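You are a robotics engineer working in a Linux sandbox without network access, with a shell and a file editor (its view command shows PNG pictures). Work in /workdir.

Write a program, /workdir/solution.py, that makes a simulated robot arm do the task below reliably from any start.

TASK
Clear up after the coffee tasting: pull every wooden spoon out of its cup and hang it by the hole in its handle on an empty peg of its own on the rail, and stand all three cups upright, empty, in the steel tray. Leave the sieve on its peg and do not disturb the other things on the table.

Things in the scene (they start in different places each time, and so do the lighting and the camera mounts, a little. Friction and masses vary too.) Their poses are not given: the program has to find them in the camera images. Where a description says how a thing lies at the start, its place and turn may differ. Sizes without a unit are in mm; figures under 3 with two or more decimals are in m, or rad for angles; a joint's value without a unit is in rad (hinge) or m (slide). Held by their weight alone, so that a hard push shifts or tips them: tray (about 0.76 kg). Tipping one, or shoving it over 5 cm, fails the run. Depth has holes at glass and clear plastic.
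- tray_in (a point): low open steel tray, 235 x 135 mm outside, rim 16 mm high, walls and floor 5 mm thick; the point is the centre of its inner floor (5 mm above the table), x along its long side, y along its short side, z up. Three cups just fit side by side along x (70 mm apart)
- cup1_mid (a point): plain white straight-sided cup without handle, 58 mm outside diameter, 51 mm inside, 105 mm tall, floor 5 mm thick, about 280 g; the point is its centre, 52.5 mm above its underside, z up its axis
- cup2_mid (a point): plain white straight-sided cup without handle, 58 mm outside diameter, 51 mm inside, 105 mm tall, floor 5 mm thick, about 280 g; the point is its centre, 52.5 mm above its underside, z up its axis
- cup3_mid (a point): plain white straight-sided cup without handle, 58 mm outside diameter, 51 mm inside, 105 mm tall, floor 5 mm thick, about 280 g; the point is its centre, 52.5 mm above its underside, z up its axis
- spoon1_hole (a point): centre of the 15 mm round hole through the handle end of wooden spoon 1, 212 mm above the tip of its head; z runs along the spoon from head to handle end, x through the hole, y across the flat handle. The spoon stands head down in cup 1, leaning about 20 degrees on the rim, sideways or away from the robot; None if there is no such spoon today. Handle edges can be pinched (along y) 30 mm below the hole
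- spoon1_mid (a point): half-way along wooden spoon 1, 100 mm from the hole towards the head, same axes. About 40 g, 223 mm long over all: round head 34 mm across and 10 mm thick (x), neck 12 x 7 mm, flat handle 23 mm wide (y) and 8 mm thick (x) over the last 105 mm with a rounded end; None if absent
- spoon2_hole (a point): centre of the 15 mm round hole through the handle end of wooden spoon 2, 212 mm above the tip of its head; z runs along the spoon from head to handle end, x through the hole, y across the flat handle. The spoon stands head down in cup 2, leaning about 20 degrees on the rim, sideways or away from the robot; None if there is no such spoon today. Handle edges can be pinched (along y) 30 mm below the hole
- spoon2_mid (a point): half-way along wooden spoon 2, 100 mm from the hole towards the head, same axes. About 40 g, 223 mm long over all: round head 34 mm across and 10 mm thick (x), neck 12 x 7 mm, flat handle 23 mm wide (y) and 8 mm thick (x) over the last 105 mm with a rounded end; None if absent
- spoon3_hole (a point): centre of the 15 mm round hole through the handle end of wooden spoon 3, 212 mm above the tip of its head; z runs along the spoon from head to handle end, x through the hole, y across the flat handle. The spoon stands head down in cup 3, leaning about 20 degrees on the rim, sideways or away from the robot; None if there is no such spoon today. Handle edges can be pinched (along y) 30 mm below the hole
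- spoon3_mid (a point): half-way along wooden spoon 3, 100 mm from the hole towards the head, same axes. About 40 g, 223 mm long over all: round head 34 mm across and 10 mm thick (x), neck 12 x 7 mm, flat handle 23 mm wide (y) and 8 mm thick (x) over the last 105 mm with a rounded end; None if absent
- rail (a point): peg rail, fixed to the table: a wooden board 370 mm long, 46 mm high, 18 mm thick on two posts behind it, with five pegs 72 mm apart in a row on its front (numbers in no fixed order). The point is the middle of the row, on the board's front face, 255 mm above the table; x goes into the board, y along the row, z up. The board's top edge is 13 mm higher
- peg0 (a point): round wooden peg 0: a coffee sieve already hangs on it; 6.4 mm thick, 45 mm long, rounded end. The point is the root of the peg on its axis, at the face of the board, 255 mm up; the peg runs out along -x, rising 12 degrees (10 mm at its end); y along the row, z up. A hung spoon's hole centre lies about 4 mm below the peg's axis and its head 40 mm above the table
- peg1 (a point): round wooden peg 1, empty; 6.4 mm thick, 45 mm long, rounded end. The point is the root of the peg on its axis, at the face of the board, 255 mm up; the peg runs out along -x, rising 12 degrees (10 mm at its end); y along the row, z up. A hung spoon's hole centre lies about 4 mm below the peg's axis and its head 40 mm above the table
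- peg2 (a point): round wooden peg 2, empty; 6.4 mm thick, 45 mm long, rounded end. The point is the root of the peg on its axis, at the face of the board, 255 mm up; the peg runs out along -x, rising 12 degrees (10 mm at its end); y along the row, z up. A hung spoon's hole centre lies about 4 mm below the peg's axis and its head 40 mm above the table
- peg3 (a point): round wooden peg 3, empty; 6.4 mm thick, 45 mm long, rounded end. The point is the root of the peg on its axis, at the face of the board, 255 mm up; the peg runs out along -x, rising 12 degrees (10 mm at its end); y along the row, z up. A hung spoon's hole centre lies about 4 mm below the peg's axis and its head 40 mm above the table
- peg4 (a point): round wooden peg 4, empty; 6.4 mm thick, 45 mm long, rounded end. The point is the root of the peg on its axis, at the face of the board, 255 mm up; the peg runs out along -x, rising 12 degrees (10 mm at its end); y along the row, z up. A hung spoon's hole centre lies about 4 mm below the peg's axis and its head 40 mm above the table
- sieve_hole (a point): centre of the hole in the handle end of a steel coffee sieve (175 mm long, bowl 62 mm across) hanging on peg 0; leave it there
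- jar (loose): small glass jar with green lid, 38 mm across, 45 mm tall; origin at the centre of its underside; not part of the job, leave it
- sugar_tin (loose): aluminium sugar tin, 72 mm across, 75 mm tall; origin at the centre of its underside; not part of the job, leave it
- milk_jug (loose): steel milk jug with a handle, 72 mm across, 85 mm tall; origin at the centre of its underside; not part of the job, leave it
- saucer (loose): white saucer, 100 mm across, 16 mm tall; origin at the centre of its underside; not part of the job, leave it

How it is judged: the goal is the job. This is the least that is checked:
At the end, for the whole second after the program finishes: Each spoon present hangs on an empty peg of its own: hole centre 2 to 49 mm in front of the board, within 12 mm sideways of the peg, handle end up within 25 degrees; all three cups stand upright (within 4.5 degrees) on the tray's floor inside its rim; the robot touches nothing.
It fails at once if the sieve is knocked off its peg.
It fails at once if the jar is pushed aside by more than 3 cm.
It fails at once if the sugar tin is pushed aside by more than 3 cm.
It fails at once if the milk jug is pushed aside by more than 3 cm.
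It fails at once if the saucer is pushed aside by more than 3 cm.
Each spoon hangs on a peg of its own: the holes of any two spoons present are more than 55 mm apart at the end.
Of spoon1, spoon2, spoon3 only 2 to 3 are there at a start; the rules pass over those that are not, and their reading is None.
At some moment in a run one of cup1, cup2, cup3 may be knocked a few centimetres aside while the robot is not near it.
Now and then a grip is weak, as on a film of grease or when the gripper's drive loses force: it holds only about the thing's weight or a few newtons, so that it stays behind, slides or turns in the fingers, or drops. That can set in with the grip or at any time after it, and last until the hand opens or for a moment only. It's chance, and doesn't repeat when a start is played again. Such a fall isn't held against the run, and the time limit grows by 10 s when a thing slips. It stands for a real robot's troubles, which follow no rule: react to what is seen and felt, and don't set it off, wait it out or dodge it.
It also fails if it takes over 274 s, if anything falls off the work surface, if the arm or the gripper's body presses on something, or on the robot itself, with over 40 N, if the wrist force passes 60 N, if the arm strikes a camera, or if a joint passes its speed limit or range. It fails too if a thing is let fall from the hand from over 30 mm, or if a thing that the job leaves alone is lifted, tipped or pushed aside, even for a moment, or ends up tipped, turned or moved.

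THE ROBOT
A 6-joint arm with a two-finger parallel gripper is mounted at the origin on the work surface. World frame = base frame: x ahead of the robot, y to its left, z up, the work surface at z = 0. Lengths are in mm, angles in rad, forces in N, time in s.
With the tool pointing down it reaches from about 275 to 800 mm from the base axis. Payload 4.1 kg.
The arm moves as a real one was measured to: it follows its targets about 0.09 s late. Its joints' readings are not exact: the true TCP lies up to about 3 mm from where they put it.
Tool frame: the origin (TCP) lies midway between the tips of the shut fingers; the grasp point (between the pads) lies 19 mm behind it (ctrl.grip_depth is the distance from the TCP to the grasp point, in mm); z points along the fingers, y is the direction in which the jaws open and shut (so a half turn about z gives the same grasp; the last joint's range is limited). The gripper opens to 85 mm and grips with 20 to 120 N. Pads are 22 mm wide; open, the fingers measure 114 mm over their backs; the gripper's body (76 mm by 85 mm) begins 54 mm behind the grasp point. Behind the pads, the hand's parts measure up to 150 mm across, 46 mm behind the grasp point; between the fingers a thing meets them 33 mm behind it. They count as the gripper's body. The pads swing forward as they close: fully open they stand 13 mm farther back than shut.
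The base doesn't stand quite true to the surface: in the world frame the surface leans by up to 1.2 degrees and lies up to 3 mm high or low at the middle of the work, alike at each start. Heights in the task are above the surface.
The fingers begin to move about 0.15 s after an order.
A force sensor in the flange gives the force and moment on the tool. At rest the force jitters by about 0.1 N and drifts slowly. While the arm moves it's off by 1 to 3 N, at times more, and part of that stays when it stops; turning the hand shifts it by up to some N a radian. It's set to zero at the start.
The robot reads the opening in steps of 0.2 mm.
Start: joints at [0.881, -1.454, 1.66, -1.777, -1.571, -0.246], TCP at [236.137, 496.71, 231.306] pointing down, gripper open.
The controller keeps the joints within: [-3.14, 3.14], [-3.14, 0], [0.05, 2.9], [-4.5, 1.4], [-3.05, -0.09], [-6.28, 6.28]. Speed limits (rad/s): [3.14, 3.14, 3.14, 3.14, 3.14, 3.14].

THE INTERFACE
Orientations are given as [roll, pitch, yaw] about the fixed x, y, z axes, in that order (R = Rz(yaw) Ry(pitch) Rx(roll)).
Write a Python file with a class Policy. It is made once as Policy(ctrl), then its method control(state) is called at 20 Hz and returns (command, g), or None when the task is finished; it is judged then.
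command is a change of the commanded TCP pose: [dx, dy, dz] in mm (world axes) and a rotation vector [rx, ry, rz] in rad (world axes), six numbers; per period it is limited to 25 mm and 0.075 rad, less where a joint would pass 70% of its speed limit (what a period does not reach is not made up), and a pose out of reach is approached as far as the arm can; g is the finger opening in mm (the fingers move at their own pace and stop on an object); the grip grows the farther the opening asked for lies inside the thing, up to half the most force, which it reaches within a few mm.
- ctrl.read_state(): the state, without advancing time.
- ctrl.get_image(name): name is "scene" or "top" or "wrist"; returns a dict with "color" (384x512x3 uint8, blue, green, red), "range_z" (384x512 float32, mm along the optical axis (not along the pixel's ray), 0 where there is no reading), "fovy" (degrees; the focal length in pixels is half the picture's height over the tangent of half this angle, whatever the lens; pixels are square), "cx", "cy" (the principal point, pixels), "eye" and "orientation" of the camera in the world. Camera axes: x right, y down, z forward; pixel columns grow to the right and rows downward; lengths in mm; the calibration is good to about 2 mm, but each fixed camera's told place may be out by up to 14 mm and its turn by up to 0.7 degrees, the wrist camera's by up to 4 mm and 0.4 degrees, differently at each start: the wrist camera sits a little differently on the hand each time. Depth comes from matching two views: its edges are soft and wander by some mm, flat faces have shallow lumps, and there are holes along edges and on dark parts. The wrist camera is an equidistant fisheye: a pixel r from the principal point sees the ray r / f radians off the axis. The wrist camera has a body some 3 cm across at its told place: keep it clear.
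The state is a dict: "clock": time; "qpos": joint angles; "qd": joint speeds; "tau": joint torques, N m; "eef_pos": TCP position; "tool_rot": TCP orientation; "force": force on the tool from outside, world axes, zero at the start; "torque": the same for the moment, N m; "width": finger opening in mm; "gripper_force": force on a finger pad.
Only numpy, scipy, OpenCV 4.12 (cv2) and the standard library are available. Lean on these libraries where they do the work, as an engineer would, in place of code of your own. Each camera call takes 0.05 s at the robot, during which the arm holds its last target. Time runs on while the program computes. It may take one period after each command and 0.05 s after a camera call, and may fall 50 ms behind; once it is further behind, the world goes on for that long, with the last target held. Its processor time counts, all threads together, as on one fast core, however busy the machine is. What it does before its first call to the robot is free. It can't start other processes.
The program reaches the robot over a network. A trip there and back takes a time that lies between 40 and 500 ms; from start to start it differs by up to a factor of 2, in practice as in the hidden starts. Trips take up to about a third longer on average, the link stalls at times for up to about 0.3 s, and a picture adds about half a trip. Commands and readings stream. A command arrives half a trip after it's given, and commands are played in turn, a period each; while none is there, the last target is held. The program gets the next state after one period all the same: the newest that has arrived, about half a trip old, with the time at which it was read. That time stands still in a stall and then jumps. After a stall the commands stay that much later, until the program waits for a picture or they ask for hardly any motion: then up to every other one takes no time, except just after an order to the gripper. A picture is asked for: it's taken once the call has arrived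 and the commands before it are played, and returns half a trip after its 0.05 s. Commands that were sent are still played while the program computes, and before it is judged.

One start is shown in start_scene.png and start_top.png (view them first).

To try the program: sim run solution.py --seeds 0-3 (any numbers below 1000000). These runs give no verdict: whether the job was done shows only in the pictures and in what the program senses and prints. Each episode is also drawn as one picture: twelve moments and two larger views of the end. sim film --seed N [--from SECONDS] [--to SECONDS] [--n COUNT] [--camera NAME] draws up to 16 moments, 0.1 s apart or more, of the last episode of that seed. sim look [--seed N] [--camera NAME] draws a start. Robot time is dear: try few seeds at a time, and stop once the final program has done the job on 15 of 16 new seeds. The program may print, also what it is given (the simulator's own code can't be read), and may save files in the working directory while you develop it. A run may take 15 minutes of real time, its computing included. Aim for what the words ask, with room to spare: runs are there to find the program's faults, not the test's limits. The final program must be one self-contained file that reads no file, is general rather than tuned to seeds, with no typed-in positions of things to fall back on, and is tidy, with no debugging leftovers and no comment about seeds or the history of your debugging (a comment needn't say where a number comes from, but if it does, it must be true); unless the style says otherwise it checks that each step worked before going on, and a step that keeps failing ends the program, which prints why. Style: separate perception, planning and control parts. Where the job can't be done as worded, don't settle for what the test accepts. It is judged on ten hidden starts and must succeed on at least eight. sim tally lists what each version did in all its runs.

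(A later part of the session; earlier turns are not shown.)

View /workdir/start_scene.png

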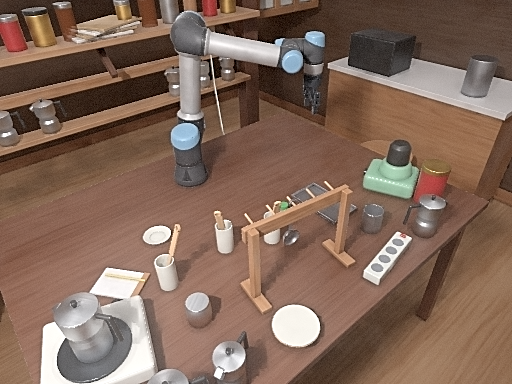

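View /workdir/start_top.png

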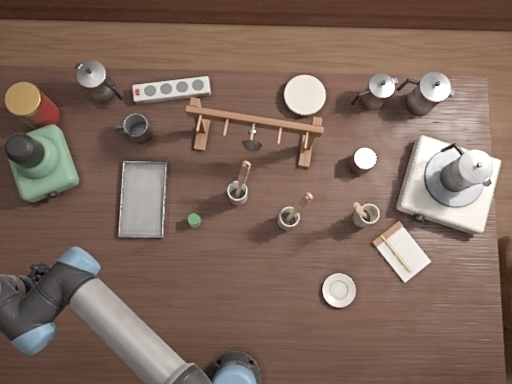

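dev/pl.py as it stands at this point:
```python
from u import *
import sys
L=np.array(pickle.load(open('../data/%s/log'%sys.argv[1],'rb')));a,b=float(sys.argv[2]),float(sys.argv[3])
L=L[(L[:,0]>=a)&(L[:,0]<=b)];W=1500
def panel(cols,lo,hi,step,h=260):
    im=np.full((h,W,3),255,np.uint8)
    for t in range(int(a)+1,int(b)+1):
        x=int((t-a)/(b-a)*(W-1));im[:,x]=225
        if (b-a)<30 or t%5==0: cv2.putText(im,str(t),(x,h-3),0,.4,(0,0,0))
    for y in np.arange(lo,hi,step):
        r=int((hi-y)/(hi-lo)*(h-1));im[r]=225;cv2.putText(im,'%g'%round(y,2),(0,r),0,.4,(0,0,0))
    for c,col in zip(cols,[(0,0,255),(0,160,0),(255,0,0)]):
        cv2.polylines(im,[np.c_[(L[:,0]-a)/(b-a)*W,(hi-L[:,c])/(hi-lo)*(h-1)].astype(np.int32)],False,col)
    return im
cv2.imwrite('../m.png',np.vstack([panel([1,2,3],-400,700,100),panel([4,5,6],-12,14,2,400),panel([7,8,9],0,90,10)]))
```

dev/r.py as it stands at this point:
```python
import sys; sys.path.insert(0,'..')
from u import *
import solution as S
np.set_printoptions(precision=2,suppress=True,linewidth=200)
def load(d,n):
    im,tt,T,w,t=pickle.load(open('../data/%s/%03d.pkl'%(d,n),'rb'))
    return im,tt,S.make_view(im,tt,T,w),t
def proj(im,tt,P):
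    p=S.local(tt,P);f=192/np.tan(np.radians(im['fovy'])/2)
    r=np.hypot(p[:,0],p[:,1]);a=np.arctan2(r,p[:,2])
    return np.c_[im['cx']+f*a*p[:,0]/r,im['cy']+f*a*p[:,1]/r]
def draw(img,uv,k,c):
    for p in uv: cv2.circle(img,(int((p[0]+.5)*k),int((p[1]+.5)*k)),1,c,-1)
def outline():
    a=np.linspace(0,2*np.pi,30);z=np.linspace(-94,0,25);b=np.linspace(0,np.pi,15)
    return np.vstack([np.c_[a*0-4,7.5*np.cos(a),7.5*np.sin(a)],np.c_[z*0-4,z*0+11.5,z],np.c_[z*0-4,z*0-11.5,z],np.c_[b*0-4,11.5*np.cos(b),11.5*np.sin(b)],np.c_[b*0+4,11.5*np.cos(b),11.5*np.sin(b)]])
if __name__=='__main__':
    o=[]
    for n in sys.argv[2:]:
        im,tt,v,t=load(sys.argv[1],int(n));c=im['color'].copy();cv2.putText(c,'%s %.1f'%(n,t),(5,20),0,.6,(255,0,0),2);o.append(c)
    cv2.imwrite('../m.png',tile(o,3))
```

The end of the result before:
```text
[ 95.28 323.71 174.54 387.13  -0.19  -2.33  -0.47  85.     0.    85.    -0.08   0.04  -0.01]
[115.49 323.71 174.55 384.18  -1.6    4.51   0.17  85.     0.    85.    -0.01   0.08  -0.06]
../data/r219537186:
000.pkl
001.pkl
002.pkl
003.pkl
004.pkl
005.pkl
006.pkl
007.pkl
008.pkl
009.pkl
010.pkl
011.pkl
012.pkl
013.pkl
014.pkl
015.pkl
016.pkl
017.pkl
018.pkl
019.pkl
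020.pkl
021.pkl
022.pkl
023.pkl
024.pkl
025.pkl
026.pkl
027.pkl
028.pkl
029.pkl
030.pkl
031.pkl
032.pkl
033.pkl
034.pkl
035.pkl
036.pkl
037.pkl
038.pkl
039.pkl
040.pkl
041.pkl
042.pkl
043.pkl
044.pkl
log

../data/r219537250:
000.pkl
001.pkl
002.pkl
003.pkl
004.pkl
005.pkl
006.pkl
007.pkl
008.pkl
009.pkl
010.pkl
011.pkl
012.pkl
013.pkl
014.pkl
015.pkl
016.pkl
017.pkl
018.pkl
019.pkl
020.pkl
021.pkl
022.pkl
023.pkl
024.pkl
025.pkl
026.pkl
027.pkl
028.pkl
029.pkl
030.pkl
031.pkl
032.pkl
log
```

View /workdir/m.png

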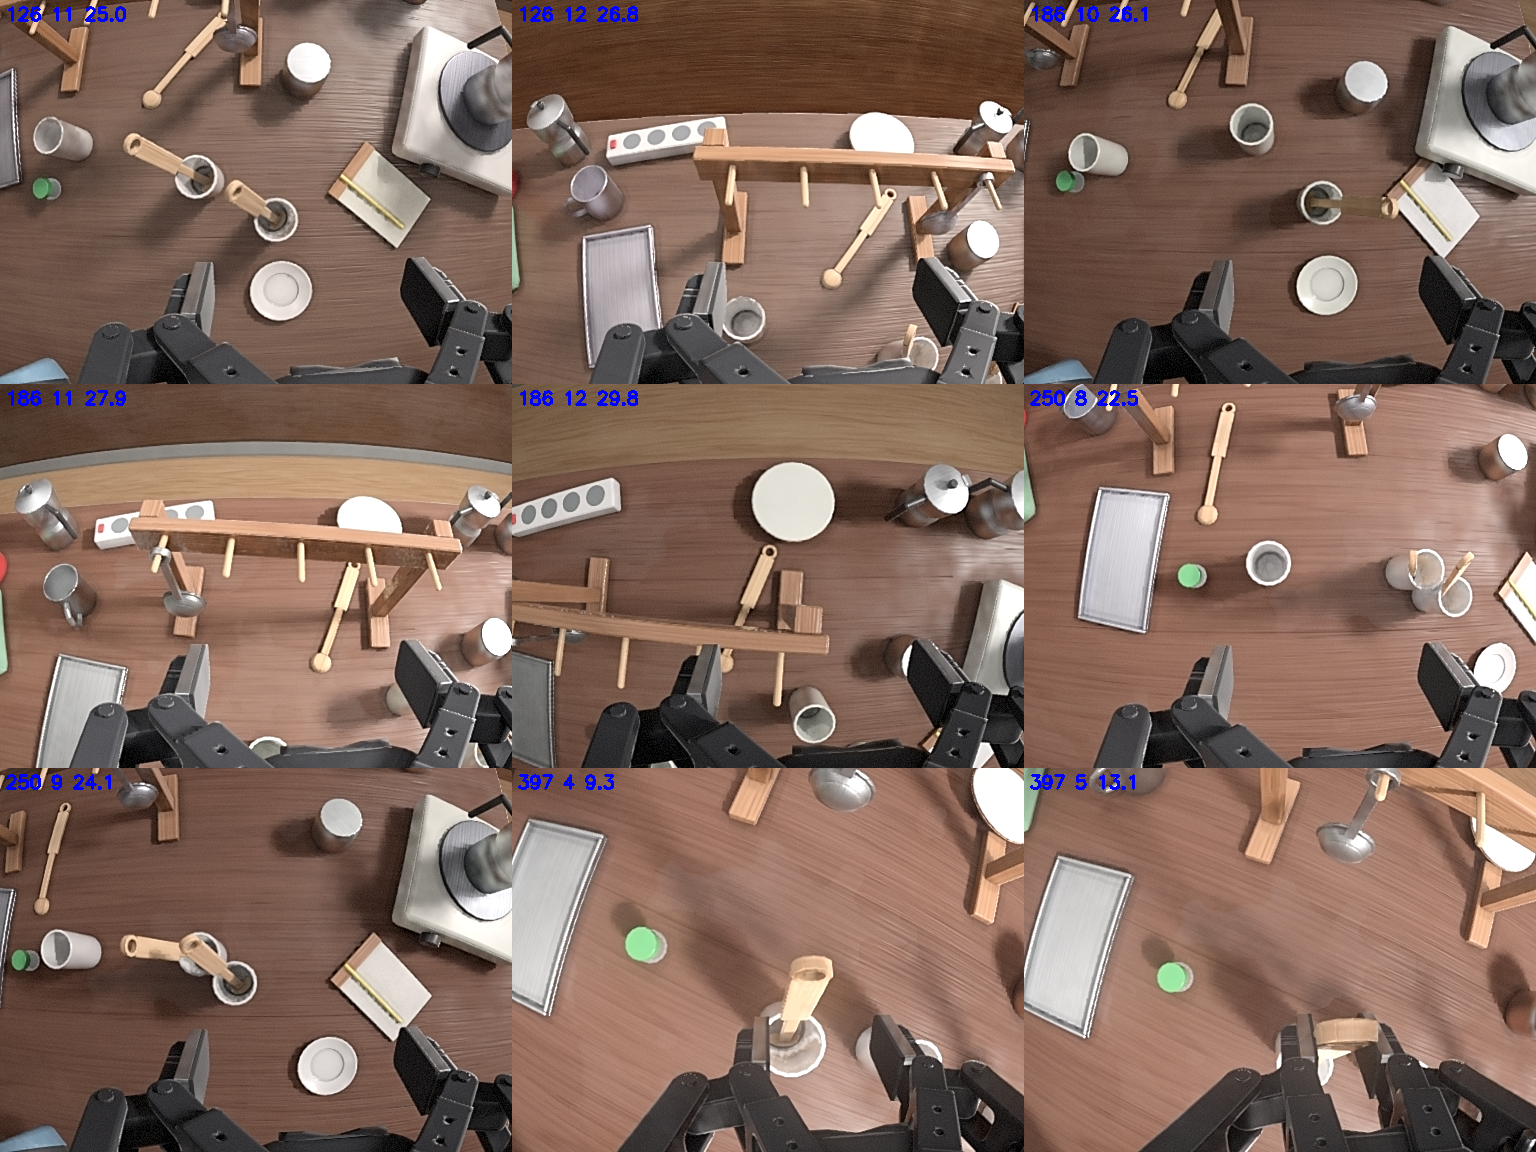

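```bash
cd /workdir; sim film --seed 8 --from 119 --to 123.8 --n 8 --camera wrist; cd dev; python3 pl.py r219537250 53 115; cat > t5.py <<'E'
from r import *
def scene(d,*grps):
    sc=None
    for a,b in grps:
        vs=[load(d,n)[2] for n in range(a,b+1)]
        if a==0:
            surf=S.fit_surface(np.vstack([v.points[::8] for v in vs[:4]]));vs=[v.moved(np.linalg.inv(surf)) for v in vs[:4]]+vs[4:]
        sc=S.read_scene(vs,sc)
    return sc
def row(T):
    if T is None: return None
    r=S.to_row(T);r[3:]=np.degrees(r[3:]);return r.round()
if __name__=='__main__':
  for d,g in (('r219537126',(22,25)),('r219537250',(21,24))):
    sc=scene(d,(0,3),g);s=sc.spoons[0];sp=S.Space(sc,[s])
    print(row(sc.rail),row(s.frame),S.plan_pinch(sc,sp,s.frame)[0])
    for bh in (75,125,160,30,195):
        print(bh,[round(float(S.pinch_room(sp,S.pinch_pose(sc,s.frame,np.radians(a),bh)@S.pose(yaw=y))),1) for a in (90,112,68,130,145) for y in (0,np.pi)])
    c,gr=S.plan_any_pinch(sc,sp,s.frame);print(c,row(gr),row(S.look_pose(gr)))
    c,pl=S.plan_open_place(sc,sp,gr,np.linalg.inv(gr)@s.frame);print(c,row(pl))
E
python3 t5.py
```

View /workdir/m.png

```text
picture: /workdir/pics/part_0_8.png
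[656. -84. 255.   0.   0.  -2.] [ 756. -203.    4.  -93.   87. -132.] 1.0446637752050663
75 [-34.4, -34.4, -59.2, -59.2, -16.8, -16.8, -29.8, -29.8, -26.2, -22.9]
125 [-55.8, -55.8, -25.7, -25.7, -35.6, -35.6, -27.4, -11.2, -6.2, -6.2]
160 [-50.7, -50.7, -27.9, -9.5, -43.1, -43.1, -3.9, 3.3, -13.9, -13.9]
30 [-40.0, -40.0, -56.7, -56.7, -1.2, -1.2, -35.2, -35.2, -54.9, -54.9]
195 [-46.3, -46.3, -19.9, 6.3, -37.0, -37.0, -0.1, -0.1, -20.7, -20.7]
6.287133334686253 [ 604.  -80.    5. -176.   22.  142.] [ 589.  -63.   73. -176.   22.  142.]
9.21626935156975 [ 533. -389.    7. -180.   22. -174.]
[667.  56. 255.   0.   0.   5.] [ 737.  108.    4.  -97.   89. -106.] 0.0
75 [-51.2, -51.2, -22.1, -11.7, -33.8, -33.8, -13.9, -9.9, -17.8, -23.4]
125 [-53.4, -53.4, -18.6, 27.0, -48.2, -48.2, 15.6, -12.4, 15.4, -16.3]
160 [-24.7, -22.6, 16.3, 27.0, -52.4, -52.4, 24.0, -9.2, -5.7, -5.7]
30 [-50.8, -50.8, -46.8, -46.8, -25.1, -25.1, -26.6, -21.0, -55.6, -55.6]
195 [-8.6, 12.0, 27.0, 27.0, -55.3, -55.3, 3.9, 3.9, -15.0, -15.0]
26.995981176503577 [ 613.  129.    5. -179.   22.  171.] [ 591.  134.   73. -179.   22.  171.]
25.2862462585695 [ 325.   32.    7. -180.   22. -100.]
```

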